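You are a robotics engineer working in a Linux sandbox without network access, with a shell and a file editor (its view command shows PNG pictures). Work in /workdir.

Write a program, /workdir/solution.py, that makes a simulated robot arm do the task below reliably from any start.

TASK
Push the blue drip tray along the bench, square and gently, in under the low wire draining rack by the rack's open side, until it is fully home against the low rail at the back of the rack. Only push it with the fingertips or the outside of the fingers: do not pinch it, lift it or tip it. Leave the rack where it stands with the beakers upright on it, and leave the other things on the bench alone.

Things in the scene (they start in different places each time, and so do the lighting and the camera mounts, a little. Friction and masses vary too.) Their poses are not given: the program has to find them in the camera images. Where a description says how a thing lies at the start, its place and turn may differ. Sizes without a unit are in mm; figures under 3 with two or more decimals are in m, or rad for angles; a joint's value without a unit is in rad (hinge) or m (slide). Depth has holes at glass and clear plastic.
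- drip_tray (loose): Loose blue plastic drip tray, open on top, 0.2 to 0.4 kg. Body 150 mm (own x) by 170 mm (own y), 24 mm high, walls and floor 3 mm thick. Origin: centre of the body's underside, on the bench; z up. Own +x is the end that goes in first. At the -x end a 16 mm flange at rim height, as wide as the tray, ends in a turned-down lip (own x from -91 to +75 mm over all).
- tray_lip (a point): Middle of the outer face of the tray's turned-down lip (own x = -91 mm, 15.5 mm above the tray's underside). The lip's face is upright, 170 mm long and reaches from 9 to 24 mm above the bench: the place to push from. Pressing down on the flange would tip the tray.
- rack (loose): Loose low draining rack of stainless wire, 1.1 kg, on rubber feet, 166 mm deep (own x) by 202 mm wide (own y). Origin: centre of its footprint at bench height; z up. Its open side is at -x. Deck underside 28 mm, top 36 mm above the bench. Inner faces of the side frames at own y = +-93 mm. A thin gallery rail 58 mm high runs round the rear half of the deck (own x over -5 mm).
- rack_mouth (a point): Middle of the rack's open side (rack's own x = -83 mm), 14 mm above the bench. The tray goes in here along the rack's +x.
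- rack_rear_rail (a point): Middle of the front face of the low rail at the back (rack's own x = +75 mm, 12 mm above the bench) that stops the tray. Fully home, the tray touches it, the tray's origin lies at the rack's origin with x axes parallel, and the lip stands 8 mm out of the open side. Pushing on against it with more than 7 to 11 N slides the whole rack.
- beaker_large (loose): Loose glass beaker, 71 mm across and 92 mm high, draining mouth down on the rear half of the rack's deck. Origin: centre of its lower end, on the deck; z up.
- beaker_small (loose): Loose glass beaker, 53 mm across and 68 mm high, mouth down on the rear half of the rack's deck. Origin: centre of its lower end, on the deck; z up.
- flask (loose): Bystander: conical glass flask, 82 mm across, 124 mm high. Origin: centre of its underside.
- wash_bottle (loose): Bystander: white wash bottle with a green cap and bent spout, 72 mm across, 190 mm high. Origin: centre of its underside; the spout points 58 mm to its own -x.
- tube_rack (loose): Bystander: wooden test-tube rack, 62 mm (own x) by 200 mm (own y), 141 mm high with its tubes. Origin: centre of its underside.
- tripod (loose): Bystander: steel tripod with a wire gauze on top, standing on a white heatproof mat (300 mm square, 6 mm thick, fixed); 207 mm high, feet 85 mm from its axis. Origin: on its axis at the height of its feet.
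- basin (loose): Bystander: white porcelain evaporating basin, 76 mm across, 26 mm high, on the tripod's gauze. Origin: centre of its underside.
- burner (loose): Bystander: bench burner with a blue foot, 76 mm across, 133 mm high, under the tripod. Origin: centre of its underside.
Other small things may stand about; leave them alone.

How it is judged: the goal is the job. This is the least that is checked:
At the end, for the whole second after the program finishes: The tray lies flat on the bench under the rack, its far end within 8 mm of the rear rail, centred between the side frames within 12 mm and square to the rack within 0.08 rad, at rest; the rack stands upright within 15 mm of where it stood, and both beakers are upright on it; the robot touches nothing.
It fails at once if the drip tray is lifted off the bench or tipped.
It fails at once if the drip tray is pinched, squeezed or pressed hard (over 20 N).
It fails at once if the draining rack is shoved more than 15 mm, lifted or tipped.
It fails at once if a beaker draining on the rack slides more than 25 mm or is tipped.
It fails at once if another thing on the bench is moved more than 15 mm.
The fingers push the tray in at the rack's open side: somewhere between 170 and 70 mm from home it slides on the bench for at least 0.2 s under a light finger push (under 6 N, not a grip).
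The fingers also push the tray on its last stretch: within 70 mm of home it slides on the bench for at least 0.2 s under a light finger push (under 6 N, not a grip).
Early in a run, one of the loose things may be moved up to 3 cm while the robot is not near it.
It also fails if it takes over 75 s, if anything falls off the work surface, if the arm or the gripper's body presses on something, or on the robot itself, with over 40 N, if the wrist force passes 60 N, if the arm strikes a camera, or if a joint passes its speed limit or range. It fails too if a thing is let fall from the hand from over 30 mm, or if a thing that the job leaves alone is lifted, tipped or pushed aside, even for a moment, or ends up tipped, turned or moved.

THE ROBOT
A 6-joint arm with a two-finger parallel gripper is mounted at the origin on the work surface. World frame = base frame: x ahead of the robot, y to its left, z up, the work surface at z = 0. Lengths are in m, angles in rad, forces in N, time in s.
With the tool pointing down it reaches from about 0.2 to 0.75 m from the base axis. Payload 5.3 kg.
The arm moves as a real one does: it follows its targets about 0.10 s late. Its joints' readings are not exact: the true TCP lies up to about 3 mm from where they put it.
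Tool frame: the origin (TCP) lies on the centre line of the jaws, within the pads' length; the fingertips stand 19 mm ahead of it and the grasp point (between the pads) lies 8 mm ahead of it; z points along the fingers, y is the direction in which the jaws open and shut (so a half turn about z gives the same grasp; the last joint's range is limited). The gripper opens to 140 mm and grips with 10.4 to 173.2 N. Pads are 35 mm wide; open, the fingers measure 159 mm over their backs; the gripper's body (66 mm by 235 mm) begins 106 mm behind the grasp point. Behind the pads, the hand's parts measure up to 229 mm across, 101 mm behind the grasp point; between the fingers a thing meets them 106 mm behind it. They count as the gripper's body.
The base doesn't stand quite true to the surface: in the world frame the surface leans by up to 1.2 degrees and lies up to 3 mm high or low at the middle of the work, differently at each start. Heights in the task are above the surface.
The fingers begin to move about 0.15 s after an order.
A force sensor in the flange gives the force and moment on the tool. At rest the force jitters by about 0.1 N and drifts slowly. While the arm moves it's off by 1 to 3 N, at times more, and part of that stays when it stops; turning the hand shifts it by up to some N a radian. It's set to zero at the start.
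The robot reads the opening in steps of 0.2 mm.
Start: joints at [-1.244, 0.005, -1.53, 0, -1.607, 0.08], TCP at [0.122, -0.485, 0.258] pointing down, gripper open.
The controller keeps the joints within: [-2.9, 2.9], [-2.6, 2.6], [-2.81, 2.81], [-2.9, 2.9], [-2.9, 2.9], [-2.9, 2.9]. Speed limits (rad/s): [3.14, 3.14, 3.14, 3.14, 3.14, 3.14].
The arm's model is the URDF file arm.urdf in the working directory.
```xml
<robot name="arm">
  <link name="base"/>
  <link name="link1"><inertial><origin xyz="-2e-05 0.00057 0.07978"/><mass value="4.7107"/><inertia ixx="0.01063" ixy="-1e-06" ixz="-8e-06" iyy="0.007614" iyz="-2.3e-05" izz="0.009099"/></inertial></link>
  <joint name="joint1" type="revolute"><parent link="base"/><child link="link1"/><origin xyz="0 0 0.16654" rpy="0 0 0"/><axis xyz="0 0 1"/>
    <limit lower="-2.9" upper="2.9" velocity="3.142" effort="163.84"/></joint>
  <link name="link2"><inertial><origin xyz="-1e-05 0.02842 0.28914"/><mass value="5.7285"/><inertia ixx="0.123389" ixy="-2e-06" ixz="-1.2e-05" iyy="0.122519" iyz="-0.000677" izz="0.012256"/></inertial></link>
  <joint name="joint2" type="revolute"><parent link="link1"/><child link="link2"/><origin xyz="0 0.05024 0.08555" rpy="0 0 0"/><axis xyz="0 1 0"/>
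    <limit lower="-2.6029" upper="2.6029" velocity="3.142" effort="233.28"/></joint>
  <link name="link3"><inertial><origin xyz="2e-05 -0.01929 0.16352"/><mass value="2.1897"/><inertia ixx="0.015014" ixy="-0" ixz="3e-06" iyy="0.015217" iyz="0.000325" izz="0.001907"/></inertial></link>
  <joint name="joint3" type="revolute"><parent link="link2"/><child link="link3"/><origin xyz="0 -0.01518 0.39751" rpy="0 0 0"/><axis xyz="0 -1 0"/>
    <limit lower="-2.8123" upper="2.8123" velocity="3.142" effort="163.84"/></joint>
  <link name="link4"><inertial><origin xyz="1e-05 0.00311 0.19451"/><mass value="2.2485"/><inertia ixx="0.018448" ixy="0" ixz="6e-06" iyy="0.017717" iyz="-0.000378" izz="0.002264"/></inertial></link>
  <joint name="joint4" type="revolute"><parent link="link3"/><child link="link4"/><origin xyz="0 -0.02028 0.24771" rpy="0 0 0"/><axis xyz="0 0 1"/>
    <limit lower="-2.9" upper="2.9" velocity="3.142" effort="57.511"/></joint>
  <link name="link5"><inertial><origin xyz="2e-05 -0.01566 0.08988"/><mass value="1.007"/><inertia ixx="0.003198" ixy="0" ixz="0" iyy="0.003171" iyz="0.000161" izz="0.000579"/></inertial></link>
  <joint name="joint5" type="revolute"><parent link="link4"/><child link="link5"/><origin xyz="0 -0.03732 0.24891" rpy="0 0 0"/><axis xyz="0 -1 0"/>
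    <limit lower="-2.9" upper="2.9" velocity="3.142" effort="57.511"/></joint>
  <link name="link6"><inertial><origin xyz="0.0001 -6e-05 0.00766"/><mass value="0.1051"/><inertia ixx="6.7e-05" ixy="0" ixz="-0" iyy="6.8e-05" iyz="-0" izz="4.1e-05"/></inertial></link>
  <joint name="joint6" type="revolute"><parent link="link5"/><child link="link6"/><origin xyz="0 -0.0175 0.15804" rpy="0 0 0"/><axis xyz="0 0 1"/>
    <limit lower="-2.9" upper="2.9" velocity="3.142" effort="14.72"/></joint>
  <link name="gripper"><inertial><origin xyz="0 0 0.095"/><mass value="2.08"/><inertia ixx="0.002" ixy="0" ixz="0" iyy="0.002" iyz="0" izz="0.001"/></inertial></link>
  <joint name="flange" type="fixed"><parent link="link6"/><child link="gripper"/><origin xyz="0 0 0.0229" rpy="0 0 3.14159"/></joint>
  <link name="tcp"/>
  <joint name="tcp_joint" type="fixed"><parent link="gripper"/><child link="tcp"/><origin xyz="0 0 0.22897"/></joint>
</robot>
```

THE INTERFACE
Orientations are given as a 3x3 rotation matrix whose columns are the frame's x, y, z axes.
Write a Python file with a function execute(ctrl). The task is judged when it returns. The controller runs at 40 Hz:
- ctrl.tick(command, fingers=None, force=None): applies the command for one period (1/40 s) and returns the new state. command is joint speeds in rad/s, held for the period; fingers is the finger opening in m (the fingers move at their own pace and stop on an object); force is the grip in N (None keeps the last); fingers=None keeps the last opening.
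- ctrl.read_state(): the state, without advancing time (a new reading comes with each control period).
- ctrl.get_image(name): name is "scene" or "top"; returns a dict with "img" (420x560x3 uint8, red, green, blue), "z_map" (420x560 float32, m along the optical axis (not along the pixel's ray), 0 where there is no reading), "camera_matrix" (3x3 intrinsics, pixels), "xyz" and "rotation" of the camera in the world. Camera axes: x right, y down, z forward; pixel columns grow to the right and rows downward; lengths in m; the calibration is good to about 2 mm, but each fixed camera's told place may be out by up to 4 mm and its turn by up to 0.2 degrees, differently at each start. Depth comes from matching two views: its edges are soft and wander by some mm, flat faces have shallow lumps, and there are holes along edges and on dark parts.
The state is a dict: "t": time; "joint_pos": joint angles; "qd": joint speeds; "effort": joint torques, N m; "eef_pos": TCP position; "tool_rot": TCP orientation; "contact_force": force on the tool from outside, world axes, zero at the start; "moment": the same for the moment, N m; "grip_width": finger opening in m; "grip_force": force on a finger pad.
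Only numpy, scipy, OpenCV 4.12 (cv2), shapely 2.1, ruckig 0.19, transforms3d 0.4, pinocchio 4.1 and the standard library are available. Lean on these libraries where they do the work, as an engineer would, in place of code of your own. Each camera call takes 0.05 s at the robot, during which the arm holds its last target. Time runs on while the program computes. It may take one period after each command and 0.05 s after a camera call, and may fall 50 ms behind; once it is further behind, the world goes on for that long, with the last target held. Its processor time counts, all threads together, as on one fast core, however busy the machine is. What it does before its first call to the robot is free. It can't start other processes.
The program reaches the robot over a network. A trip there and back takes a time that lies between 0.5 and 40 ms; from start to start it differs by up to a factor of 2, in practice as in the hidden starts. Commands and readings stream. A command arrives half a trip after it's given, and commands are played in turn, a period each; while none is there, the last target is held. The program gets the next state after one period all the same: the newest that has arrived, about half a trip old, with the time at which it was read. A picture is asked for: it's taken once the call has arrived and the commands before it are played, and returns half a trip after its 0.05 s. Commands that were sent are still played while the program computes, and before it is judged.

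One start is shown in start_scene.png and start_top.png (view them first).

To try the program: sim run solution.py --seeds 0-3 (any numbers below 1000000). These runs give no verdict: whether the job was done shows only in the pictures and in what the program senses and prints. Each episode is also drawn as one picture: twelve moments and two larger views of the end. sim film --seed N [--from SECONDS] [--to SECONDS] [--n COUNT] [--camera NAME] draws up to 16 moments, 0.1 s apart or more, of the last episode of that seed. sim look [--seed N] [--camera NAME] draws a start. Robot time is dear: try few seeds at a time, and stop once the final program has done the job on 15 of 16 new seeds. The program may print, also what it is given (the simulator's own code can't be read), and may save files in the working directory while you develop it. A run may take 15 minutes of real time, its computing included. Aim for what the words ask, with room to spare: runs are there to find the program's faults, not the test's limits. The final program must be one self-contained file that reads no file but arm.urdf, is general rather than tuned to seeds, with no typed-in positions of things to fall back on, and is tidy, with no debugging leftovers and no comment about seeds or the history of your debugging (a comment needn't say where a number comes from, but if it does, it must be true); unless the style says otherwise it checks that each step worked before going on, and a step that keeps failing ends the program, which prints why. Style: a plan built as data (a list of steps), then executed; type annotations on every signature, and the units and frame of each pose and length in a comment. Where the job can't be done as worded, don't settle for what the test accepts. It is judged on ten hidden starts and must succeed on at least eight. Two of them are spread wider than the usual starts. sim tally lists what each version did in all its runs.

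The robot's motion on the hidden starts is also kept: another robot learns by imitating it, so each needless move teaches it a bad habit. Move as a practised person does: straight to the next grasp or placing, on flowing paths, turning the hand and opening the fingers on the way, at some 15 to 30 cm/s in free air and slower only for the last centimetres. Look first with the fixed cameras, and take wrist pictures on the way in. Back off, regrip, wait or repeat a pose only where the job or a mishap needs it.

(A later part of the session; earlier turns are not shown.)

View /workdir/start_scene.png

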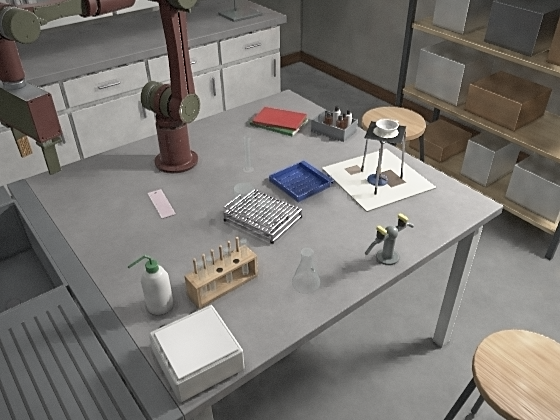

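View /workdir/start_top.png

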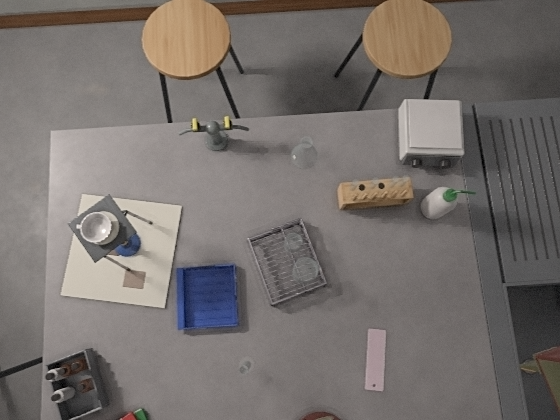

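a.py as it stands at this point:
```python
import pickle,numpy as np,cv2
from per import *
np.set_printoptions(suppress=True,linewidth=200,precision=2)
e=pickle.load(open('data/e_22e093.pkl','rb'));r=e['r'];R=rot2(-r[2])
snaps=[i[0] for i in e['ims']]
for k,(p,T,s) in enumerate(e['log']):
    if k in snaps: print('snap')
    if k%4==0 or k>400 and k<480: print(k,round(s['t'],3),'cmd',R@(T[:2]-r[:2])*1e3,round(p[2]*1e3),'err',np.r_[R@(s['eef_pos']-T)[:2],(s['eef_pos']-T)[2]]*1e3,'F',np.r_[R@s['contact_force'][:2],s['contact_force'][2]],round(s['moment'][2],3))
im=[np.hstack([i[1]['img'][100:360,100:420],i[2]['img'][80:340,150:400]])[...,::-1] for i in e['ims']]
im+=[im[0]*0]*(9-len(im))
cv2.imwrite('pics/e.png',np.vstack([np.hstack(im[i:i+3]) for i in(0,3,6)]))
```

```bash
cd /workdir; cat > solution.py <<'E'
"""Push the drip tray in under the draining rack until it touches the rear rail.

The top camera finds the tray, the rack and the bystanders. Two spread fingers press on the
tray's lip; while the push stays within the friction cone and between the fingers the tray
follows the hand, so it can be steered square to the rack on the way in. The rail is found by
force. A tray that lies too far out of line is first shifted by its side wall.

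Units are m, rad, s and N unless a comment says px. Frames:
  world  the robot's base frame.
  bench  world x and y of a point of the bench top, and height above the bench top.
  tray, rack  the things' own frames, as given in the task.
A Pose is planar: (x, y, yaw). A Hand is (x, y, yaw, height) in the bench frame, of the point
midway between the fingertips; its yaw is that of the tool's x axis, the tool pointing down.
"""
from __future__ import annotations

from collections import deque
from dataclasses import dataclass, replace
from itertools import product
from typing import Any, Callable

import cv2
import numpy as np
import pinocchio as pin
from numpy.typing import ArrayLike, NDArray
from scipy.interpolate import BPoly, CubicHermiteSpline
from scipy.optimize import least_squares

Array = NDArray[np.floating]
Mask = NDArray[np.bool_]
Pose = Array
Hand = Array

# Robot. Lengths in m, tool frame.
PERIOD = 1 / 40                 # s
MAX_JOINT_SPEED = 2.0           # rad/s
MAX_WRIST_ANGLE = 2.65          # rad, last joint
TIP_AHEAD = 0.019               # fingertips ahead of the TCP
PAD_HALF_WIDTH = 0.0175         # along tool x
FINGER_THICKNESS = 0.010        # along tool y
BODY_HALF = (0.033, 0.1175)     # gripper body along tool x and y
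BODY_ABOVE_TIP = 0.112
MIN_RADIUS = 0.33               # hand from the base axis while it travels
WORK_MIDDLE = (0.55, 0.0)       # world frame: where the bench is known to lie near z = 0

# Tray. Lengths in m, tray frame.
TRAY_LIP, TRAY_FRONT, TRAY_HALF_WIDTH, TRAY_HEIGHT = -0.091, 0.075, 0.085, 0.024
TRAY_CORNERS = np.array([(x, y, z) for y in (-TRAY_HALF_WIDTH, TRAY_HALF_WIDTH) for x, z in (
    (TRAY_LIP, TRAY_HEIGHT), (TRAY_LIP, 0.009), (-TRAY_FRONT, 0.0),
    (TRAY_FRONT, 0.0), (TRAY_FRONT, TRAY_HEIGHT))])
FRICTION_RADIUS = 0.08          # the bench's friction resists turning with this lever
MAX_SLANT = 0.55                # sideways over forward force that the fingers pass on safely

# Rack. Lengths in m, rack frame.
RACK_MOUTH, RACK_INNER = -0.083, 0.093
FRAME_X, FRAME_Y, FRAME_Z = 0.079, 0.097, 0.033     # centre lines of the deck's frame
GALLERY_Z = 0.057
BEAKER_TOP = 0.128
RACK_CORNERS = np.array(list(product((-0.083, 0.083), (-0.101, 0.101), (0.0, 0.036))))

# Bystanders made of glass, m.
FLASK_RADIUS, FLASK_NECK, FLASK_HEIGHT, TUBE_TOP = 0.041, 0.020, 0.124, 0.141

# Motion. Heights are of the fingertips above the bench, m.
GATE_HEIGHT = 0.070             # the last look before landing is taken here
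FLARE_HEIGHT = 0.022            # the arm sags briefly as it turns from sinking to pushing
PUSH_HEIGHT = 0.016
STAND_OFF = 0.016               # fingers behind the pushed face at the flare, m
CHECK_GAP = 0.022               # tray short of the mouth at the last look before entry, m
SEAT_FROM, SEAT_TO = -0.006, 0.005      # tray's x while feeling for the rail, m, rack frame
AIR_SPEED, GATE_SPEED, TOUCH_SPEED = 0.30, 0.11, 0.035                          # m/s
STEER_SPEED, ENTRY_SPEED, SLIDE_SPEED, SEAT_SPEED = 0.065, 0.05, 0.09, 0.010    # m/s
AIR_ACCEL, PUSH_ACCEL = 0.6, 0.2        # m/s^2
AIR_FORCE, PUSH_FORCE, JAM_FORCE, RAIL_FORCE = 12.0, 7.0, 4.5, 2.8      # changes of force, N
WANTED_ROOM, LEAST_ROOM = 0.018, 0.002  # hand to bystanders, m
MIN_RACK_GAP = 0.003            # tray to the rack's frame, m
MAX_ENTRY_YAW = 0.10            # rad
MAX_ATTEMPTS = 3


class Mishap(Exception):
    """A step did not work; the message says why."""


# ---------------------------------------------------------------------------- planar geometry

def wrap(angle: ArrayLike) -> Array:
    return (np.asarray(angle) + np.pi) % (2 * np.pi) - np.pi


def place(pose: Pose, xy: ArrayLike) -> Array:
    """Points given in the frame `pose`, in that frame's parent. Leading axes broadcast."""
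    xy, c, s = np.asarray(xy), np.cos(pose[..., 2]), np.sin(pose[..., 2])
    return np.stack([pose[..., 0] + c * xy[..., 0] - s * xy[..., 1],
                     pose[..., 1] + s * xy[..., 0] + c * xy[..., 1]], -1)


def local(pose: Pose, xy: ArrayLike) -> Array:
    """The inverse of `place`."""
    d, c, s = np.asarray(xy)[..., :2] - pose[..., :2], np.cos(pose[..., 2]), np.sin(pose[..., 2])
    return np.stack([c * d[..., 0] + s * d[..., 1], c * d[..., 1] - s * d[..., 0]], -1)


def compose(a: Pose, b: ArrayLike) -> Pose:
    """Pose `b`, given in the frame `a`, in a's parent frame."""
    return np.concatenate([place(a, b), (a[..., 2] + np.asarray(b)[..., 2])[..., None]], -1)


def relative(a: Pose, b: Pose) -> Pose:
    """Pose `b` in the frame `a`."""
    return np.concatenate([local(a, b), wrap(b[..., 2] - a[..., 2])[..., None]], -1)


def differs(a: Pose, b: Pose, distance: float) -> bool:
    """Whether going from `a` to `b` moves points 0.1 m from the origin by over `distance`."""
    return bool(np.linalg.norm(relative(a, b) * (1, 1, 0.1)) > distance)


def box_distance(xy: Array, half: ArrayLike) -> Array:
    """Signed distance of points from a rectangle about the origin."""
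    d = np.abs(xy) - half
    return np.linalg.norm(np.maximum(d, 0), axis=-1) + np.minimum(d.max(-1), 0)


def grid(xs: ArrayLike, ys: ArrayLike, zs: ArrayLike) -> Array:
    """All triples of the given values, one a row."""
    return np.stack(np.meshgrid(xs, ys, zs, indexing="ij"), -1).reshape(-1, 3)


def bezier(points: list[Array], count: int) -> Array:
    return BPoly(np.array(points)[:, None], [0, 1])(np.linspace(0, 1, count))


def upward(plane: Array) -> Array:
    """Unit normal, world frame, of the plane z = plane . (x, y, 1)."""
    normal = np.array([-plane[0], -plane[1], 1.0])
    return normal / np.linalg.norm(normal)


def to_world(plane: Array, xy: Array, height: ArrayLike) -> Array:
    """Bench frame to world frame."""
    foot = np.concatenate([xy, (xy @ plane[:2] + plane[2])[..., None]], -1)
    return foot + np.asarray(height)[..., None] * upward(plane)


# --------------------------------------------------------------------------------- perception

def grow(mask: Mask, pixels: int) -> Mask:
    return cv2.dilate(mask.astype(np.uint8), np.ones((2 * pixels + 1,) * 2, np.uint8)) > 0


def sample(image: NDArray, uv: Array) -> Array:
    """Bilinear samples of an image at pixel positions of shape (..., n, 2)."""
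    rows = uv.astype(np.float32).reshape(-1, uv.shape[-2], 2)
    return cv2.remap(image.astype(np.float32, copy=False), rows, None, cv2.INTER_LINEAR,
                     borderMode=cv2.BORDER_REPLICATE).reshape(uv.shape[:-1])


class View:
    """One picture of the top camera, with the bench plane as this camera sees it."""

    def __init__(self, frame: dict[str, Any], plane: Array | None = None) -> None:
        matrix, depth = frame["camera_matrix"], frame["z_map"]
        self.focal, self.centre = np.diag(matrix)[:2], matrix[:2, 2]        # px
        self.rotation, self.position = frame["rotation"], frame["xyz"]     # world frame
        self.hole = depth <= 0
        self.plane = self.fit_bench(depth) if plane is None else plane
        normal = upward(self.plane)
        self.altitude = normal @ self.position - normal[2] * self.plane[2]  # m above the bench
        up = normal @ self.rotation
        u = (np.arange(depth.shape[1]) - self.centre[0]) / self.focal[0]
        v = (np.arange(depth.shape[0]) - self.centre[1]) / self.focal[1]
        rise = (up[0] * u + (up[1] * v + up[2])[:, None]).astype(np.float32)
        self.height = np.where(self.hole, 0, depth * rise + float(self.altitude))   # m, bench
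        red, green, blue = cv2.split(frame["img"].astype(np.float32))
        self.grey = (red + green + blue) / 3
        self.blueness = blue - (red + green) / 2
        self.blue = (self.blueness > np.maximum(0.25 * self.grey, 12)) & (abs(self.height) < 0.05)
        self.hidden = grow(self.height > 0.075, 5)      # behind the arm or another tall thing

    def rays(self, uv: Array) -> Array:
        """World-frame rays through pixels, of unit length along the optical axis."""
        return np.c_[(uv - self.centre) / self.focal, np.ones(len(uv))] @ self.rotation.T

    def fit_bench(self, depth: Array) -> Array:
        """The plane z = plane . (x, y, 1), world frame, of the bench within reach."""
        v, u = 4 * np.argwhere(~self.hole[::4, ::4]).T
        points = self.position + self.rays(np.c_[u, v]) * depth[v, u, None]
        points = points[np.linalg.norm(points[:, :2] - WORK_MIDDLE, axis=1) < 0.4]
        design, plane = np.c_[points[:, :2], np.ones(len(points))], np.zeros(3)
        for band in (0.03, 0.01, 0.005, 0.004, 0.004):
            near = abs(points[:, 2] - design @ plane) < band
            plane = np.linalg.lstsq(design[near], points[near, 2], rcond=None)[0]
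        return plane

    def pixels(self, pose: Pose, points: Array) -> Array:
        """Pixel positions of points (x, y, height) of a thing at `pose`, bench frame."""
        seen = (to_world(self.plane, place(pose, points), points[..., 2])
                - self.position) @ self.rotation
        return seen[..., :2] / seen[..., 2:] * self.focal + self.centre

    def locate(self, mask: Mask, height: ArrayLike) -> Array:
        """Bench x and y of the masked pixels, taken to lie at `height`."""
        rays, normal = self.rays(np.argwhere(mask)[:, ::-1]), upward(self.plane)
        points = self.position + rays * ((height - self.altitude) / (rays @ normal))[:, None]
        return (points - np.asarray(height)[..., None] * normal)[:, :2]

    def outline(self, pose: Pose, corners: Array) -> Mask:
        """The pixels covered by a convex thing."""
        hull = cv2.convexHull(np.round(self.pixels(pose, corners)).astype(np.int32))
        return cv2.fillConvexPoly(np.zeros(self.hole.shape, np.uint8), hull, 1) > 0

    def match(self, evidence: Array, template: Callable[[Array], Array], height: float,
              around: Pose, reach: float, turns: Array, cell: float) -> tuple[Pose, float]:
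        """Best pose within `reach` of `around` for a flat template, and its score."""
        def square(cells: int) -> Array:
            axis = np.arange(-cells, cells + 1) * cell
            return np.stack(np.meshgrid(axis, axis), -1)

        half, shifts = round(0.15 / cell), square(round(reach / cell))
        window = square(half + round(reach / cell))
        flat = sample(evidence, self.pixels(around, np.insert(window, 2, height, axis=-1)))
        stay = 1 - 0.01 * np.linalg.norm(shifts, axis=-1) / reach       # breaks ties
        best, best_score = around, -np.inf
        for turn in turns:
            weights = template(local(np.array([0, 0, turn]), square(half))).astype(np.float32)
            scores = cv2.matchTemplate(flat, weights, cv2.TM_CCORR) * stay
            peak = np.unravel_index(scores.argmax(), scores.shape)
            if scores[peak] > best_score:
                best, best_score = compose(around, [*shifts[peak], turn]), float(scores[peak])
        return best, best_score


def tray_template(xy: Array) -> Array:
    """Positive just inside the tray's outline, negative just outside; xy in the tray frame."""
    d = box_distance(xy - ((TRAY_FRONT + TRAY_LIP) / 2, 0),
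                     ((TRAY_FRONT - TRAY_LIP) / 2, TRAY_HALF_WIDTH))
    return -np.clip(d / 0.003, -1, 1) * (abs(d) < 0.015)


def frame_template(xy: Array) -> Array:
    """Height of the rack's frame less that of the bench round it; xy in the rack frame."""
    d = (np.abs(xy) - (FRAME_X, FRAME_Y)).max(-1)
    on, off = np.exp(-(d / 0.005) ** 2), np.exp(-((d - 0.018) / 0.005) ** 2)
    return on / on.sum() - off / off.sum()


def rack_wires() -> tuple[Array, Array]:
    """Points on and to either side of the rack's wires (3, n, 3), rack frame, and weights."""
    wires = [((-FRAME_X, -0.09, FRAME_Z), (-FRAME_X, 0.09, FRAME_Z), 46, 1.0),
             ((FRAME_X, -0.09, FRAME_Z), (FRAME_X, 0.09, FRAME_Z), 23, 1.0),
             ((FRAME_X, -0.09, GALLERY_Z), (FRAME_X, 0.09, GALLERY_Z), 23, 1.0),
             ((0.02, -0.085, 0.031), (0.02, 0.085, 0.031), 22, 1.0)]
    for y in (-FRAME_Y, FRAME_Y):
        wires += [((-0.074, y, FRAME_Z), (-0.008, y, FRAME_Z), 34, 1.0),
                  ((0.0, y, GALLERY_Z), (0.074, y, GALLERY_Z), 19, 1.0)]
    wires += [((-0.07, y, 0.035), (0.0, y, 0.035), 8, 0.45) for y in 0.014 * np.arange(-5, 6)]
    points, weights = [], []
    for start, end, count, weight in wires:
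        across = np.array([0.005, 0, 0] if start[0] == end[0] else [0, 0.005, 0])
        points.append([np.linspace(start, end, count) + side * across for side in (-1, 0, 1)])
        weights += [weight] * count
    return np.concatenate(points, axis=1), np.array(weights)


WIRE_POINTS, WIRE_WEIGHTS = rack_wires()


def fit_rack(view: View, pose: Pose) -> tuple[Pose, float]:
    """Refine a rack pose so that its wires lie on bright lines; also gives their contrast."""
    seen = sample(view.hidden, view.pixels(pose, WIRE_POINTS[1])) < 0.5
    if seen.mean() < 0.35:
        return pose, 0.0
    points, weights = WIRE_POINTS[:, seen], WIRE_WEIGHTS[seen] / WIRE_WEIGHTS[seen].sum()
    for step, count in ((0.003, 2), (0.0012, 1), (0.0006, 1), (0.0003, 1)):
        axis = step * np.arange(-count, count + 1)
        shifts = grid(axis, axis, 8 * axis)
        uv = view.pixels(pose, points)
        slopes = [(view.pixels(compose(pose, 1e-3 * e), points) - uv) / 1e-3 for e in np.eye(3)]
        grey = sample(view.grey, uv + np.tensordot(shifts, slopes, 1))
        ridge = (grey[:, 1] - (grey[:, 0] + grey[:, 2]) / 2) / grey.mean()
        scores = np.tanh(ridge / 0.3) @ weights
        pose = compose(pose, shifts[scores.argmax()])
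    return pose, float(scores.max())


def fit_tray(view: View, pose: Pose, hidden: Mask) -> Pose:
    """Refine a tray pose on the edges of its blue silhouette; what is hidden stays as given."""
    prior = pose
    for reach in (5.0, 3.5):        # px
        uv = view.pixels(pose, TRAY_CORNERS)
        hull = cv2.convexHull(uv.astype(np.float32), returnPoints=False)[:, 0]
        points, normals = [], []
        for a, b in zip(hull, np.roll(hull, -1)):
            edge = uv[b] - uv[a]
            if np.linalg.norm(edge) > 15:
                normal = np.array([edge[1], -edge[0]]) / np.linalg.norm(edge)
                points.append(np.linspace(TRAY_CORNERS[a], TRAY_CORNERS[b], 44)[3:-3])
                normals.append([normal * np.sign(normal @ (uv[a] - uv.mean(0)))] * 38)
        points, normals = np.vstack(points), np.vstack(normals)
        uv = view.pixels(pose, points)
        scans = uv[:, None] + np.arange(-reach, reach + 0.1, 0.25)[:, None] * normals[:, None]
        profile = sample(view.blueness, scans)
        inner, outer = profile[:, :5].mean(1, keepdims=True), profile[:, -5:].mean(1, keepdims=True)
        share = np.clip((profile - outer) / np.maximum(inner - outer, 1), 0, 1)
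        edges = uv + (0.25 * (share.sum(1, keepdims=True) - 0.5) - reach) * normals
        good = ((inner - outer)[:, 0] > 15) & (sample(hidden, scans).max(1) == 0)
        points, normals, edges = points[good], normals[good], edges[good]

        def misfit(trial: Pose) -> Array:
            return np.r_[((view.pixels(trial, points) - edges) * normals).sum(1),
                         (trial - prior) / (0.01, 0.01, 0.05)]

        pose = least_squares(misfit, pose, loss="soft_l1", f_scale=0.3, x_scale=(1, 1, 10),
                             ftol=1e-4).x
    return pose


def find_tray(view: View) -> Pose:
    """The blue blob of the tray's size; its raised flange marks the lip end."""
    _, labels, stats, _ = cv2.connectedComponentsWithStats(view.blue.astype(np.uint8))
    for label in 1 + np.argsort(-stats[1:, cv2.CC_STAT_AREA])[:3]:
        outline = view.locate(labels == label, 0.02).astype(np.float32)
        centre, size, angle = cv2.minAreaRect(outline)
        if np.allclose(size, 2 * TRAY_HALF_WIDTH, atol=0.025):
            flange = grid(-0.082, np.linspace(-0.07, 0.07, 30), TRAY_HEIGHT)
            poses = [compose(np.array([*centre, np.radians(angle) + quarter * np.pi / 2]),
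                             (-(TRAY_FRONT + TRAY_LIP) / 2, 0, 0)) for quarter in range(4)]
            best = max(poses, key=lambda p: sample(view.height, view.pixels(p, flange)).mean())
            return fit_tray(view, best, view.hidden)
    raise Mishap("the tray is not in view")


def frame_evidence(view: View) -> Array:
    """Per pixel, m: heights in the range of the rack's frame."""
    height = np.where(view.hole, 0.01, np.clip(view.height, 0, 0.025))
    return np.where(view.blue | (view.height > 0.06), 0, height)


def find_rack(view: View, tray: Pose) -> Pose:
    """The raised rectangular frame near the tray; the beakers' depth holes mark its rear."""
    evidence = frame_evidence(view)
    rough, _ = view.match(evidence, frame_template, FRAME_Z, tray, 0.42,
                          np.arange(0, np.pi, 0.1), 0.005)
    rough, rise = view.match(evidence, frame_template, FRAME_Z, rough, 0.012,
                             np.linspace(-0.08, 0.08, 5), 0.003)
    rear = grid(np.linspace(0.01, 0.07, 10), np.linspace(-0.08, 0.08, 24), 0.07)
    rough = max((rough, compose(rough, (0, 0, np.pi))),
                key=lambda p: sample(view.hole, view.pixels(p, rear)).mean())
    pose, contrast = fit_rack(view, rough)
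    if rise < 0.009 or contrast < 0.2:
        raise Mishap("the rack is not in view")
    return pose


def track_rack(view: View, rack: Pose) -> Pose:
    """The rack in a later picture: as it was, unless it clearly stands elsewhere."""
    rough, _ = view.match(frame_evidence(view), frame_template, FRAME_Z, rack, 0.04,
                          np.linspace(-0.24, 0.24, 9), 0.004)
    pose, contrast = fit_rack(view, rough if differs(rack, rough, 0.008) else rack)
    return pose if contrast > 0.25 and differs(rack, pose, 0.0025) else rack


def track_tray(view: View, tray: Pose, rack: Pose) -> Pose:
    """The tray in a later picture, in which the arm and the rack may hide part of it."""
    hidden = view.hidden | grow(view.outline(rack, RACK_CORNERS), 1)
    evidence = np.where(view.blue, 1.0, np.where(hidden, 0.0, -1.0))
    if (view.blue & ~hidden).sum() < 150:
        return tray
    rough, _ = view.match(evidence, tray_template, 0.02, tray, 0.045,
                          np.linspace(-0.24, 0.24, 9), 0.003)
    return fit_tray(view, rough if differs(tray, rough, 0.007) else tray, hidden)


def find_bystanders(view: View, tray: Pose, rack: Pose) -> Array:
    """Everything else that stands on the bench, as columns (x, y, top), bench frame."""
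    ours = grow(view.outline(tray, TRAY_CORNERS) | view.outline(rack, RACK_CORNERS), 4)
    arm = grow(view.height > 0.26, 10)
    solid = (cv2.medianBlur(view.height, 3) > 0.014) & ~view.hole & ~arm
    solid &= ~ours | (view.height > 0.075)
    columns = [np.c_[view.locate(solid, view.height[solid]), view.height[solid]]]
    glass = cv2.morphologyEx((view.hole & ~arm).astype(np.uint8), cv2.MORPH_OPEN, np.ones((3, 3)))
    count, labels, stats, _ = cv2.connectedComponentsWithStats(glass)
    inset = cv2.distanceTransform(glass, cv2.DIST_L2, 5) * view.altitude / view.focal[0]    # m
    slim = glass > 0
    for label in np.flatnonzero(stats[:, cv2.CC_STAT_AREA] > 80)[1:]:
        blob = labels == label
        if ours[blob].mean() > 0.5:         # a beaker
            slim &= ~blob
        elif inset[blob].max() > 0.8 * FLASK_RADIUS:
            slim &= ~blob
            centre = view.locate(blob & (inset > 0.95 * inset[blob].max()), 0.01).mean(0)
            ring = np.c_[np.cos(np.arange(0, 6.3, 0.2)), np.sin(np.arange(0, 6.3, 0.2))]
            columns += [np.insert(centre + radius * ring, 2, top, axis=1) for radius, top in (
                (FLASK_RADIUS, 0.06), (FLASK_NECK, FLASK_HEIGHT), (0.0, FLASK_HEIGHT))]
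    slim &= ~ours
    columns += [np.insert(view.locate(slim, top), 2, top, axis=1) for top in (0.03, TUBE_TOP)]
    columns = np.vstack(columns)
    columns = columns[np.argsort(-columns[:, 2])]
    return columns[np.unique(np.round(columns[:, :2] / 0.006) @ (1, 1e4), return_index=True)[1]]


@dataclass(frozen=True)
class World:
    """What is believed about the scene."""
    camera_plane: Array     # the bench, z = plane . (x, y, 1), as the camera sees it
    tray: Pose              # bench frame
    rack: Pose              # bench frame
    bystanders: Array       # columns (x, y, top), bench frame

    @property
    def plane(self) -> Array:
        """The bench in the world frame. Its level is known better than the camera tells it."""
        level = self.camera_plane @ (*WORK_MIDDLE, 1)
        return self.camera_plane + (0, 0, np.clip(0.35 * level, -0.003, 0.003) - level)


def survey(frame: dict[str, Any]) -> World:
    view = View(frame)
    tray = find_tray(view)
    rack = find_rack(view, tray)
    return World(view.plane, tray, rack, find_bystanders(view, tray, rack))


def resurvey(frame: dict[str, Any], world: World) -> World:
    view = View(frame, world.camera_plane)
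    rack = track_rack(view, world.rack)
    return replace(world, rack=rack, tray=track_tray(view, world.tray, rack))


# ------------------------------------------------------------------------------ push mechanics

@dataclass(frozen=True)
class Stance:
    """Where the fingers press on the tray."""
    heading: float      # direction of the push, rad, tray frame: 0 on the lip
    right: float        # the fingers' inner faces, m to the left of the tray's origin
    left: float

    @property
    def lever(self) -> float:
        """From the pushed face to the tray's origin, m."""
        return -TRAY_LIP if self.heading == 0 else TRAY_HALF_WIDTH

    @property
    def opening(self) -> float:
        return self.left - self.right

    def pose(self, gap: float = 0.0) -> Pose:
        """The hand in the tray frame, `gap` short of touching."""
        return compose(np.array([0, 0, self.heading]),
                       (-self.lever - PAD_HALF_WIDTH - gap, (self.left + self.right) / 2, 0))


FINGER_PLACES = ((-0.06, 0.06), (-0.06, 0.04), (-0.04, 0.06), (-0.04, 0.04), (-0.065, 0.02),
                 (-0.02, 0.065), (-0.02, 0.02), (-0.065, 0.005), (-0.005, 0.065))
LIP_STANCES = [Stance(0.0, right, left) for right, left in FINGER_PLACES]
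SIDE_STANCES = [Stance(heading, 0.85 * right, 0.85 * left)
                for right, left in FINGER_PLACES for heading in (np.pi / 2, -np.pi / 2)]


@dataclass(frozen=True)
class Push:
    stance: Stance
    track: Array        # the tray's poses along the push, rack frame


def slide(start: Pose, stance: Stance, length: float, knots: Array, controls: Array) -> Array:
    """The tray's poses under a quasi-static push with sticking fingers.

    The controls are, for each knot (a share of `length`), the force's slant and the point of
    the face through which it acts (m, leftward). Both are zero at the last knot.
    """
    shares = np.linspace(0, 1, 80)
    slant, point = (np.interp(shares[1:], knots, np.r_[row, 0]) for row in controls.reshape(2, -1))
    step = length / len(slant)
    turn = -step * (stance.lever * slant + point) / FRICTION_RADIUS ** 2
    heading = start[2] + stance.heading + np.cumsum(turn) - turn / 2
    moves = np.c_[step * (np.cos(heading) - slant * np.sin(heading)),
                  step * (np.sin(heading) + slant * np.cos(heading)), turn]
    return start + np.vstack([np.zeros(3), np.cumsum(moves, axis=0)])


def control_bounds(stance: Stance, count: int) -> tuple[Array, Array]:
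    """Controls with which the fingers neither slip nor lose the face."""
    low = (max(-MAX_SLANT, -stance.left / stance.lever), 0.9 * stance.right)
    high = (min(MAX_SLANT, -stance.right / stance.lever), 0.9 * stance.left)
    return np.repeat(low, count), np.repeat(high, count)


def front_corners(track: Array) -> Array:
    """The tray's right and left front corners (n, 2, 2) along a track."""
    return place(track[:, None], [(TRAY_FRONT, -TRAY_HALF_WIDTH), (TRAY_FRONT, TRAY_HALF_WIDTH)])


def mouth_gap(track: Array) -> Array:
    """How far the tray's leading corner is short of the mouth, m, along a rack-frame track."""
    return RACK_MOUTH - front_corners(track)[..., 0].max(1)


def rack_gap(track: Array) -> Array:
    """Room between the tray and the rack's side frames, m, along a rack-frame track."""
    corners = front_corners(track)
    posts = local(track[:, None], [(RACK_MOUTH, -RACK_INNER), (RACK_MOUTH, RACK_INNER)])
    return np.minimum(
        np.maximum(RACK_MOUTH - corners[..., 0], RACK_INNER - abs(corners[..., 1])),
        np.maximum(posts[..., 0] - TRAY_FRONT, posts[..., 1] * (-1, 1) - TRAY_HALF_WIDTH)).min(1)


def clears_rack(track: Array) -> bool:
    gap = rack_gap(track)
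    return bool(gap.min() >= min(MIN_RACK_GAP, gap[0] - 0.001))


def effort(controls: Array) -> Array:
    """Residuals that favour small and smoothly changing controls."""
    scaled = controls.reshape(2, -1) / [[0.4], [0.04]]
    return np.r_[scaled.ravel(), 1.5 * np.diff(scaled, append=0).ravel()]


def push_home(start: Pose, stance: Stance) -> Push | None:
    """A push on the lip from `start`, rack frame, that enters square, if there is one."""
    if abs(start[2]) > 1.0 or start[0] > SEAT_TO:
        return None
    length, knots = 0.03 - start[0], np.array([0, 0.07, 0.14, 0.22, 0.3, 0.4, 0.55])

    def cost(controls: Array) -> Array:
        track = slide(start, stance, length, knots, controls)
        due = np.clip(1 + (track[:, 0] + TRAY_FRONT - RACK_MOUTH) / 0.025, 0, 1) ** 2
        return np.r_[effort(controls), due * track[:, 1] / 0.002, due * track[:, 2] / 0.015,
                     np.maximum(0.005 - rack_gap(track), 0) / 0.0003]

    bounds = control_bounds(stance, len(knots) - 1)
    best = least_squares(cost, np.zeros_like(bounds[0]), bounds=bounds, ftol=1e-2, max_nfev=25,
                         x_scale=bounds[1] - bounds[0])
    track = slide(start, stance, length, knots, best.x)
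    entering = track[np.argmax(mouth_gap(track) < -0.01)]
    square = abs(entering[2]) < MAX_ENTRY_YAW and abs(track[-1, 2]) < 0.04
    return Push(stance, track) if track[-1, 0] > SEAT_TO and square and clears_rack(track) else None


def push_into_line(start: Pose, stance: Stance) -> Push | None:
    """A push on a side wall from `start`, rack frame, after which the lip push is possible."""
    knots = np.array([0, 0.45, 0.9, 1.1])

    def cost(values: Array) -> Array:
        track = slide(start, stance, values[0], knots, values[1:])
        x, y, yaw = track[-1]
        return np.r_[effort(values[1:]), (y + 0.04 * yaw) / 0.003, yaw / 0.04,
                     max(x - min(start[0], -0.22), 0) / 0.006,
                     np.maximum(0.01 - rack_gap(track), 0) / 0.003]

    low, high = control_bounds(stance, len(knots) - 1)
    low, high = np.r_[0.01, low], np.r_[0.2, high]
    best = least_squares(cost, np.r_[0.04, 0 * low[1:]], bounds=(low, high), ftol=1e-2,
                         max_nfev=25, x_scale=high - low)
    track = slide(start, stance, best.x[0], knots, best.x[1:])
    works = clears_rack(track) and push_home(track[-1], LIP_STANCES[0]) is not None
    return Push(stance, track) if works else None


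def room(path: Array, opening: float, columns: Array) -> float:
    """Least distance, m, between the hand along a path of Hands and columns (x, y, top)."""
    near = ((columns[:, :2] > path[:, :2].min(0) - 0.17)
            & (columns[:, :2] < path[:, :2].max(0) + 0.17)).all(1)
    xy = local(path[:, None, :3], columns[near])
    above = path[:, 3:] - columns[near, 2]
    fingers = box_distance(xy, (PAD_HALF_WIDTH, opening / 2 + FINGER_THICKNESS))
    return float(np.minimum(np.maximum(fingers, above),
                            np.maximum(box_distance(xy, BODY_HALF), above + BODY_ABOVE_TIP)
                            ).min(initial=1.0))


def choose_push(world: World) -> Push:
    """The widest stance with room for the hand: on the lip if possible, else on a side wall."""
    start = relative(world.rack, world.tray)
    for stances, planner in ((LIP_STANCES, push_home), (SIDE_STANCES, push_into_line)):
        best, most_room, ruled_out = None, LEAST_ROOM, set()
        for stance in stances:
            landing = np.c_[[compose(world.tray, stance.pose(gap)) for gap in (STAND_OFF, 0)]]
            landing = np.insert(landing, 3, PUSH_HEIGHT, axis=1)
            landing_room = room(landing, stance.opening, world.bystanders)
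            if stance.heading in ruled_out or landing_room <= most_room:
                continue
            push = planner(start, stance)
            if push is None:
                if stance.opening >= stances[0].opening:    # narrower stances steer less
                    ruled_out.add(stance.heading)
                continue
            track = push.track[push.track[:, 0] < SEAT_TO][::2]
            path = np.insert(compose(compose(world.rack, track), stance.pose()), 3, PUSH_HEIGHT, 1)
            space = min(landing_room, room(path, stance.opening, world.bystanders))
            if space >= WANTED_ROOM:
                return push
            if space > most_room:
                best, most_room = push, space + 0.002
        if best is not None:
            return best
    raise Mishap(f"no push with room for the hand gets the tray in from {start.round(3)}")


# ----------------------------------------------------------------------------------- the plan

@dataclass(frozen=True)
class Move:
    """Follow a path; it is a mishap if the force changes by more than `force`."""
    name: str
    path: Array                 # Hands, bench frame
    speeds: ArrayLike           # m/s, spread evenly over the path; the last is handed on
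    accel: float                # m/s^2
    force: float                # N
    opening: float | None = None    # m
    pushing: Stance | None = None


@dataclass(frozen=True)
class Seat:
    """Creep along a path until the rail is felt."""
    move: Move


@dataclass(frozen=True)
class LookBeforeLanding:
    """Plan anew if the tray or the rack is not where it was taken to be."""
    stance: Stance


@dataclass(frozen=True)
class LookBeforeEntry:
    """Aim the rest of the push from where the tray is seen to lie against the fingers."""
    stance: Stance


@dataclass(frozen=True)
class Inspect:
    """Check that the tray is under the rack and that the rack has stayed."""


Step = Move | Seat | LookBeforeLanding | LookBeforeEntry | Inspect


def hand_path(trays: Array, offset: Pose, height: float, yaw: float) -> Array:
    """Hands at `offset` (tray frame) from bench-frame tray poses, turned as near `yaw` as may be."""
    poses = compose(np.atleast_2d(trays), offset)
    poses[:, 2] += np.pi * np.round((yaw - poses[0, 2]) / np.pi)
    return np.insert(poses, 3, height, axis=1)


def ahead(hand: Hand, heading: float, distance: float, rise: float = 0.0) -> Hand:
    return hand + (distance * np.cos(heading), distance * np.sin(heading), 0, rise)


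def travel(world: World, hand: Hand, gate: Hand, opening: float) -> Move:
    """The lowest clear arc that arrives at the gate from above."""
    deck = (np.linspace(-0.08, 0.08, 12), np.linspace(-0.1, 0.1, 14))
    columns = [world.bystanders]
    for pose, points in ((world.rack, grid(*deck, 0.04)),
                         (world.rack, grid(deck[0][6:], deck[1], BEAKER_TOP))):
        columns.append(np.c_[place(pose, points), points[:, 2]])
    distance, arcs = np.linalg.norm((gate - hand)[:2]), []
    for extra in (0.0, 0.05, 0.1, 0.16, 0.24):
        top = gate[3] + min(0.13, 0.02 + 0.25 * distance) + extra
        lead = 0.4 if hand[3] > 2 * GATE_HEIGHT else 0.0
        path = bezier([hand, np.r_[(hand + lead * (gate - hand))[:3], max(top, hand[3])],
                       np.r_[gate[:3], top], gate], 200)
        radii = np.linalg.norm(path[:, :2], axis=1)
        bow = max(min(MIN_RADIUS, radii[0], radii[-1]) - radii.min(), 0) / radii.min()
        path[:, :2] += bow * path[radii.argmin(), :2] * bezier([0, 0, 8 / 3, 0, 0], 200)[:, None]
        space = min(room(part, opening, np.vstack(columns)) for part in np.split(path[::4], 5))
        arcs.append((min(space, 0.035) - 0.02 * extra, path))
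        if space >= 0.035:
            break
    path = max(arcs, key=lambda arc: arc[0])[1]
    return Move("travel", path, [AIR_SPEED] * 40 + [GATE_SPEED], AIR_ACCEL, AIR_FORCE, opening)


def withdraw(hand: Hand, heading: float) -> Move:
    """Straight off the face, so as not to drag it upward, and then up."""
    back = ahead(hand, heading, -STAND_OFF)
    top = ahead(hand, heading, -STAND_OFF, max(GATE_HEIGHT - hand[3], 0.01))
    return Move("withdraw", bezier([hand, back, back, back, top], 60), [0.15] * 20 + [0.0],
                AIR_ACCEL, np.inf)


def stretch(track: Array, start: float, end: float) -> Array:
    """The part of a rack-frame track between two values of x."""
    xs = np.linspace(start, end, 60)
    return np.c_[xs, np.interp(xs, track[:, 0], track[:, 1]), np.interp(xs, track[:, 0], track[:, 2])]


def plan_entry(world: World, push: Push, start: float, offset: Pose, hand: Hand) -> list[Step]:
    """Steps from the tray's x = `start` (rack frame) to home, the hand at `offset` (tray frame)."""
    def follow(track: Array) -> Array:
        return hand_path(compose(world.rack, track), offset, PUSH_HEIGHT, hand[2])

    steps: list[Step] = []
    if start < SEAT_FROM - 0.001:
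        track = stretch(push.track, start, SEAT_FROM)
        speeds = np.where(mouth_gap(track) > -0.02, ENTRY_SPEED, SLIDE_SPEED)
        speeds = np.minimum(speeds, SEAT_SPEED + 3.0 * (SEAT_FROM - track[:, 0]))
        path = follow(track)
        path += np.linspace(hand - path[0], 0, len(path))
        steps.append(Move("slide in", path, speeds, PUSH_ACCEL, JAM_FORCE, pushing=push.stance))
    path = follow(stretch(push.track, max(start, SEAT_FROM), SEAT_TO))
    seat = Move("seat", path, [SEAT_SPEED], PUSH_ACCEL, RAIL_FORCE, pushing=push.stance)
    return steps + [Seat(seat), Inspect()]


def plan_push(world: World, push: Push, hand: Hand) -> list[Step]:
    """Steps from the gate onward."""
    stance, track = push.stance, push.track
    on_lip = stance.heading == 0
    if on_lip:
        check = track[np.argmax(mouth_gap(track) < CHECK_GAP), 0]
        track = stretch(track, track[0, 0], min(max(check, track[0, 0] + 0.012), SEAT_TO - 0.001))
    path = hand_path(compose(world.rack, track), stance.pose(), PUSH_HEIGHT, hand[2])
    heading = world.tray[2] + stance.heading
    flare = ahead(path[0], heading, -STAND_OFF, FLARE_HEIGHT - PUSH_HEIGHT)
    above = flare + (0, 0, 0, 0.012)
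    landing = bezier([hand, hand - (0, 0, 0, 0.012), above, above, flare, flare,
                      (flare + path[0]) / 2, path[0]], 80)
    steps: list[Step] = [
        Move("land", landing, [GATE_SPEED, GATE_SPEED, 0.06, TOUCH_SPEED, TOUCH_SPEED, TOUCH_SPEED],
             AIR_ACCEL, PUSH_FORCE, stance.opening)]
    if on_lip:
        speeds = [TOUCH_SPEED, STEER_SPEED, STEER_SPEED, STEER_SPEED, ENTRY_SPEED]
        speeds = np.minimum(speeds, SEAT_SPEED + 3.0 * max(SEAT_FROM - track[-1, 0], 0))
        steps += [Move("steer", path, speeds, PUSH_ACCEL, PUSH_FORCE, pushing=stance),
                  LookBeforeEntry(stance)]
        return steps + plan_entry(world, push, track[-1, 0], stance.pose(), path[-1])
    shifted = replace(world, tray=compose(world.rack, track[-1]))
    leave = withdraw(path[-1], shifted.tray[2] + stance.heading)
    steps += [Move("shift", path, [TOUCH_SPEED] + [STEER_SPEED] * 8 + [0.0], PUSH_ACCEL,
                   PUSH_FORCE, pushing=stance), leave]
    return steps + plan_job(shifted, leave.path[-1])


def plan_job(world: World, hand: Hand) -> list[Step]:
    """Steps from a hand in free air to the end of the job."""
    push = choose_push(world)
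    gate = hand_path(world.tray, push.stance.pose(STAND_OFF), GATE_HEIGHT, hand[2])[0]
    path = hand_path(compose(world.rack, push.track), push.stance.pose(), PUSH_HEIGHT, gate[2])
    wrist = np.arctan2(path[:, 1], path[:, 0]) - path[:, 2]     # last joint, roughly
    if abs(wrist).max() > MAX_WRIST_ANGLE:
        gate[2] += np.pi * np.sign(wrist.mean())
    return [travel(world, hand, gate, push.stance.opening), LookBeforeLanding(push.stance),
            *plan_push(world, push, gate)]


# ---------------------------------------------------------------------------------- execution

class Arm:
    """Streams Hands to the controller and keeps the latest readings."""

    def __init__(self, ctrl: Any, model: pin.Model, plane: Array) -> None:
        self.ctrl, self.model, self.plane = ctrl, model, plane
        self.data, self.tcp = model.createData(), model.getFrameId("tcp")
        self.state = ctrl.read_state()
        self.joints = np.array(self.state["joint_pos"])         # commanded, rad
        self.forces = deque([self.state["contact_force"]], maxlen=12)       # N, world frame
        self.hand = self.measured(0.0)                          # commanded
        self.speed = 0.0                                        # commanded, m/s

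    def measured(self, yaw: float) -> Hand:
        """The hand as last read, its yaw within half a turn of `yaw`."""
        rotation, normal = self.state["tool_rot"], upward(self.plane)
        tip = self.state["eef_pos"] + TIP_AHEAD * rotation[:, 2]
        height = normal @ tip - normal[2] * self.plane[2]
        yaw += wrap(np.arctan2(rotation[1, 0], rotation[0, 0]) - yaw)
        return np.r_[(tip - height * normal)[:2], yaw, height]

    def command(self, hand: Hand, opening: float | None = None) -> None:
        """Go to `hand`, square to the bench, in one period."""
        down = -upward(self.plane)
        across = np.cross(down, (np.cos(hand[2]), np.sin(hand[2]), 0))
        across /= np.linalg.norm(across)
        goal = pin.SE3(np.c_[np.cross(across, down), across, down],
                       to_world(self.plane, hand[:2], hand[3] + TIP_AHEAD))
        joints = self.joints.copy()
        for _ in range(3):
            pin.framesForwardKinematics(self.model, self.data, joints)
            error = pin.log6(self.data.oMf[self.tcp].actInv(goal)).vector
            jacobian = pin.computeFrameJacobian(self.model, self.data, joints, self.tcp)
            joints += np.linalg.solve(jacobian.T @ jacobian + 1e-5 * np.eye(6), jacobian.T @ error)
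        if (joints < self.model.lowerPositionLimit + 0.02).any() or (
                joints > self.model.upperPositionLimit - 0.02).any():
            raise Mishap("the path leaves a joint's range")
        speeds = (joints - self.joints) / PERIOD
        speeds /= max(1.0, abs(speeds).max() / MAX_JOINT_SPEED)
        self.state = self.ctrl.tick(speeds, fingers=opening)
        self.joints += speeds * PERIOD
        self.forces.append(self.state["contact_force"])
        self.hand = hand

    def follow(self, move: Move) -> bool:
        """Carry out a move, taking over the present speed. False if force cut it short."""
        hands, final_speed = schedule(move, self.speed)
        usual, felt = np.median(self.forces, axis=0), 0
        for hand in hands:
            self.command(hand, move.opening)
            change = self.forces[-1] - usual
            felt = felt + 1 if np.linalg.norm(change[:2 if move.pushing else 3]) > move.force else 0
            if felt >= 2:
                self.stop()
                return False
        self.speed = final_speed
        return True

    def stop(self) -> None:
        """Call the target back to where the hand is, so that the arm presses no further."""
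        self.speed = 0.0
        self.command(self.measured(self.hand[2]))

    def settle(self) -> None:
        for _ in range(5):
            self.command(self.hand)


def schedule(move: Move, speed: float) -> tuple[Array, float]:
    """One Hand for each period of a move begun at `speed`, and the speed at its end, m/s."""
    chords = np.diff(move.path, axis=0) * (1, 1, 0.15, 1)       # turning counts 0.15 m a rad
    lengths = np.maximum(np.linalg.norm(chords, axis=1), 1e-7)
    bends = np.linalg.norm(np.diff(chords / lengths[:, None], axis=0), axis=1) / lengths[1:]
    speeds = np.interp(np.linspace(0, 1, len(move.path)), np.linspace(0, 1, len(move.speeds)),
                       move.speeds)
    speeds[1:-1] = np.minimum(speeds[1:-1], np.sqrt(1.5 * AIR_ACCEL / np.maximum(bends, 1e-3)))
    speeds[0] = min(speeds[0], speed)
    arc = np.r_[0, np.cumsum(lengths)]
    gain = 2 * move.accel * arc
    squared = np.minimum.accumulate(speeds ** 2 - gain) + gain
    squared = np.minimum.accumulate((squared + gain)[::-1])[::-1] - gain
    speeds = np.sqrt(np.maximum(squared, 1e-8))
    times = np.r_[0, np.cumsum(2 * lengths / (speeds[1:] + speeds[:-1]))]
    ticks = np.linspace(0, times[-1], max(round(times[-1] / PERIOD), 1) + 1)[1:]
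    along = CubicHermiteSpline(times, arc, speeds)(ticks)
    return np.stack([np.interp(along, arc, axis) for axis in move.path.T], -1), float(speeds[-1])


class Job:
    """Executes plans and keeps the belief about the scene up to date."""

    def __init__(self, ctrl: Any, model: pin.Model, world: World) -> None:
        self.ctrl, self.world = ctrl, world
        self.arm = Arm(ctrl, model, world.plane)
        self.pushing: Stance | None = None      # set while the fingers are on the tray

    def run(self, plan: list[Step]) -> None:
        while plan:
            step, *plan = plan
            match step:
                case Move():
                    if not self.move(step):
                        raise Mishap(f"unexpected force during the step '{step.name}'")
                case LookBeforeLanding(stance):
                    plan = self.look_before_landing(stance, plan)
                case LookBeforeEntry(stance):
                    plan = self.look_before_entry(stance)
                case Seat(move):
                    if self.move(move):
                        raise Mishap("the rear rail was not felt")
                    self.let_go()
                case Inspect():
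                    self.inspect()

    def move(self, move: Move) -> bool:
        """Carry out a move; a pushed tray is taken to have gone with the hand."""
        start, self.pushing = self.arm.hand, move.pushing
        finished = self.arm.follow(move)
        if move.pushing:
            tray = compose(self.arm.hand[:3], relative(start[:3], self.world.tray))
            self.world = replace(self.world, tray=tray)
        return finished

    def look(self) -> None:
        self.world = resurvey(self.ctrl.get_image("top"), self.world)

    def look_before_landing(self, stance: Stance, plan: list[Step]) -> list[Step]:
        before = self.world
        self.look()
        if not (differs(before.tray, self.world.tray, 0.004)
                or differs(before.rack, self.world.rack, 0.004)):
            self.world = before
            return plan
        push = choose_push(self.world)
        if push.stance == stance:
            return plan_push(self.world, push, self.arm.hand)
        self.arm.speed = 0.0
        return plan_job(self.world, self.arm.hand)

    def look_before_entry(self, stance: Stance) -> list[Step]:
        frame = self.ctrl.get_image("top")
        self.arm.state = self.ctrl.read_state()
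        hand = self.arm.measured(self.arm.hand[2])
        self.world = resurvey(frame, self.world)
        offset = relative(self.world.tray, hand[:3])
        if np.linalg.norm((offset - stance.pose())[:2]) > 0.02:
            raise Mishap("the tray did not follow the fingers")
        # The arm lags: carry the tray on to where the commanded hand will have put it.
        tray = compose(self.arm.hand[:3], relative(hand[:3], self.world.tray))
        self.world = replace(self.world, tray=tray)
        push = push_home(relative(self.world.rack, tray), stance)
        if push is None:
            raise Mishap("the tray is out of line with the rack's mouth")
        return plan_entry(self.world, push, push.track[0, 0], offset, self.arm.hand)

    def let_go(self) -> None:
        """Take the fingers off whatever they touch and come to rest above it."""
        hand = self.arm.hand
        if self.pushing:
            self.move(withdraw(hand, self.world.tray[2] + self.pushing.heading))
        else:
            top = hand + (0, 0, 0, max(GATE_HEIGHT - hand[3], 0.02))
            self.move(Move("rise", np.linspace(hand, top, 30), [0.15] * 20 + [0.0], AIR_ACCEL, np.inf))
        self.arm.settle()

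    def inspect(self) -> None:
        view, rack = View(self.ctrl.get_image("top"), self.world.camera_plane), self.world.rack
        home = view.outline(rack, TRAY_CORNERS)
        outside = grow(home, 30) & ~grow(home, 3)
        if (view.blue & outside).sum() > 40:
            raise Mishap("the tray sticks out of the rack")
        if (home & ~view.hidden).sum() > 500 and view.blue[home & ~view.hidden].mean() < 0.1:
            raise Mishap("the tray is not under the rack")
        if differs(rack, track_rack(view, rack), 0.01):
            print("Warning: the rack has shifted by over 10 mm.")


def execute(ctrl: Any) -> None:
    model = pin.buildModelFromUrdf("arm.urdf")
    job = None
    for _ in range(MAX_ATTEMPTS):
        try:
            if job is None:
                job = Job(ctrl, model, survey(ctrl.get_image("top")))
            else:
                job.look()
            plan = plan_job(job.world, job.arm.hand)
        except Mishap as mishap:
            print(f"No plan: {mishap}.")
            continue
        try:
            job.run(plan)
            print("The tray is home against the rear rail.")
            return
        except Mishap as mishap:
            print(f"Backing off: {mishap}.")
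            job.let_go()
    print(f"Stopped: the job failed {MAX_ATTEMPTS} times, for the reasons above.")
E
cat > t2.py <<'E'
import solution as S,pickle,time,numpy as np,cv2,sys,glob
np.set_printoptions(suppress=True,linewidth=200,precision=3)
ims=[]
for fn in sys.argv[1:]:
    d=pickle.load(open(fn,'rb'));f=d['top'][0] if 'top' in d else d['frames'][0][1]
    t0=time.time();w=S.survey(f);t1=time.time()
    hand=np.array([.122,-.485,-1.324,.238]);p=S.choose_push(w);plan=S.plan_job(w,hand);t2=time.time();S.resurvey(f,w);t3=time.time()
    S.push_home(p.track[15],p.stance);t4=time.time()
    ent=p.track[np.argmax(S.mouth_gap(p.track)<0)]
    mv=[s.move if isinstance(s,S.Seat) else s for s in plan if isinstance(s,(S.Move,S.Seat))];v=0;T=[]
    for m in mv: h,v=S.schedule(m,v);T.append(len(h)/40)
    print(fn,p.track[0]*1e3,p.stance.right,p.stance.left,'entry',ent[1:]*1e3,'gap',round(S.rack_gap(p.track).min()*1e3,1),'room',[round(S.room(m.path,p.stance.opening,w.bystanders)*1e3) for m in mv],T,'cpu',np.diff([t0,t1,t2,t3,t4]))
    im=np.full((400,550,3),255,'u1');P=lambda q:(int((.6-q[1])*500),int((.95-q[0])*500))
    for b in w.bystanders[::-1]: cv2.circle(im,P(b),2,cv2.applyColorMap(np.uint8([[min(b[2]/.2,1)*255]]),cv2.COLORMAP_TURBO)[0,0].tolist(),-1)
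    def box(pose,x0,x1,y,c): cv2.polylines(im,[np.array([P(q) for q in S.place(pose[:3],[(x0,-y),(x1,-y),(x1,y),(x0,y)])])],True,c)
    box(w.rack,-.083,.083,.101,(0,0,0));box(w.tray,-.091,.075,.085,(255,0,0))
    for m in mv:
        cv2.polylines(im,[np.array([P(q) for q in m.path])],False,(0,0,255));box(m.path[-1],-.033,.033,.1175,(150,150,150));box(m.path[-1],-.0175,.0175,p.stance.opening/2+.01,(0,150,0))
    ims.append(im)
ims+=[ims[0]*0]*(-len(ims)%3)
cv2.imwrite('pics/plan.png',np.vstack([np.hstack(ims[i:i+3]) for i in range(0,len(ims),3)]))
E
OMP_NUM_THREADS=1 python3 t2.py data/s{0..11}.pkl
```

View /workdir/pics/plan.png

```text
data/s0.pkl [-232.722   23.082  146.393] -0.02 0.065 entry [0.585 1.079] gap 6.5 room [41, 23, 23, 22, 1000] [2.5, 1.075, 1.125, 2.775, 1.1] cpu [0.261 0.697 0.109 0.092]
data/s1.pkl [-248.042   -3.468  -57.6  ] -0.06 0.06 entry [-0.122 -0.028] gap 7.7 room [95, 114, 94, 43, 43] [3.7, 1.075, 1.225, 2.725, 1.1] cpu [0.24  0.207 0.098 0.046]
data/s2.pkl [-240.076   13.124 -285.6  ] -0.02 0.065 entry [-0.383 -0.995] gap 7.0 room [84, 73, 30, 28, 1000] [2.45, 1.075, 1.35, 2.775, 1.1] cpu [0.132 0.978 0.067 0.073]
data/s3.pkl [-257.751   -2.572 -220.8  ] -0.06 0.06 entry [-0.183 -0.169] gap 7.4 room [96, 1000, 80, 46, 47] [3.625, 1.075, 1.575, 2.725, 1.1] cpu [0.125 0.174 0.065 0.048]
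data/s4.pkl [-238.904   -5.631 -211.2  ] -0.06 0.06 entry [-0.42  -0.295] gap 7.0 room [74, 74, 88, 92, 1000] [3.7, 1.075, 1.25, 2.725, 1.1] cpu [0.132 0.193 0.076 0.055]
data/s5.pkl [-257.965   -4.666 -297.6  ] -0.06 0.06 entry [-0.275 -0.205] gap 7.2 room [95, 120, 136, 1000, 1000] [3.375, 1.075, 1.725, 2.725, 1.1] cpu [0.124 0.192 0.066 0.054]
data/s6.pkl [-225.619    7.001 -109.6  ] -0.06 0.06 entry [0.002 0.119] gap 7.9 room [90, 99, 42, 27, 27] [2.375, 1.075, 0.85, 2.8, 1.1] cpu [0.15  0.132 0.073 0.028]
data/s7.pkl [-250.508   21.925  203.993] -0.06 0.06 entry [ 0.778 -0.494] gap 6.7 room [96, 126, 1000, 23, 25] [3.625, 1.075, 1.475, 2.75, 1.1] cpu [0.172 0.317 0.087 0.092]
data/s8.pkl [-229.787   -5.387  -84.   ] -0.06 0.06 entry [-0.226 -0.273] gap 7.4 room [67, 67, 81, 1000, 1000] [3.525, 1.075, 0.95, 2.7, 1.1] cpu [0.123 0.129 0.064 0.026]
Traceback (most recent call last):
  File "/workdir/t2.py", line 7, in <module>
    hand=np.array([.122,-.485,-1.324,.238]);p=S.choose_push(w);plan=S.plan_job(w,hand);t2=time.time();S.resurvey(f,w);t3=time.time()
                                                                    ~~~~~~~~~~^^^^^^^^
  File "/workdir/solution.py", line 747, in plan_job
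    *plan_push(world, push, gate)]
     ~~~~~~~~~^^^^^^^^^^^^^^^^^^^
  File "/workdir/solution.py", line 735, in plan_push
    return steps + plan_job(shifted, leave.path[-1])
                   ~~~~~~~~^^^^^^^^^^^^^^^^^^^^^^^^^
  File "/workdir/solution.py", line 747, in plan_job
    *plan_push(world, push, gate)]
     ~~~~~~~~~^^^^^^^^^^^^^^^^^^^
  File "/workdir/solution.py", line 735, in plan_push
    return steps + plan_job(shifted, leave.path[-1])
                   ~~~~~~~~^^^^^^^^^^^^^^^^^^^^^^^^^
  File "/workdir/solution.py", line 747, in plan_job
    *plan_push(world, push, gate)]
     ~~~~~~~~~^^^^^^^^^^^^^^^^^^^
  File "/workdir/solution.py", line 735, in plan_push
    return steps + plan_job(shifted, leave.path[-1])
                   ~~~~~~~~^^^^^^^^^^^^^^^^^^^^^^^^^
  File "/workdir/solution.py", line 747, in plan_job
    *plan_push(world, push, gate)]
     ~~~~~~~~~^^^^^^^^^^^^^^^^^^^
  File "/workdir/solution.py", line 735, in plan_push
    return steps + plan_job(shifted, leave.path[-1])
                   ~~~~~~~~^^^^^^^^^^^^^^^^^^^^^^^^^
  File "/workdir/solution.py", line 747, in plan_job
    *plan_push(world, push, gate)]
     ~~~~~~~~~^^^^^^^^^^^^^^^^^^^
  File "/workdir/solution.py", line 735, in plan_push
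    return steps + plan_job(shifted, leave.path[-1])
                   ~~~~~~~~^^^^^^^^^^^^^^^^^^^^^^^^^
  File "/workdir/solution.py", line 747, in plan_job
    *plan_push(world, push, gate)]
     ~~~~~~~~~^^^^^^^^^^^^^^^^^^^
  File "/workdir/solution.py", line 735, in plan_push
    return steps + plan_job(shifted, leave.path[-1])
                   ~~~~~~~~^^^^^^^^^^^^^^^^^^^^^^^^^
  File "/workdir/solution.py", line 747, in plan_job
    *plan_push(world, push, gate)]
     ~~~~~~~~~^^^^^^^^^^^^^^^^^^^
  File "/workdir/solution.py", line 735, in plan_push
    return steps + plan_job(shifted, leave.path[-1])
                   ~~~~~~~~^^^^^^^^^^^^^^^^^^^^^^^^^
  File "/workdir/solution.py", line 740, in plan_job
    push = choose_push(world)
  File "/workdir/solution.py", line 599, in choose_push
    raise Mishap(f"no push with room for the hand gets the tray in from {start.round(3)}")
solution.Mishap: no push with room for the hand gets the tray in from [-0.221 -0.062  0.257]
```

```text
The path /workdir/pics/plan.png does not exist. Please provide a valid path.
```

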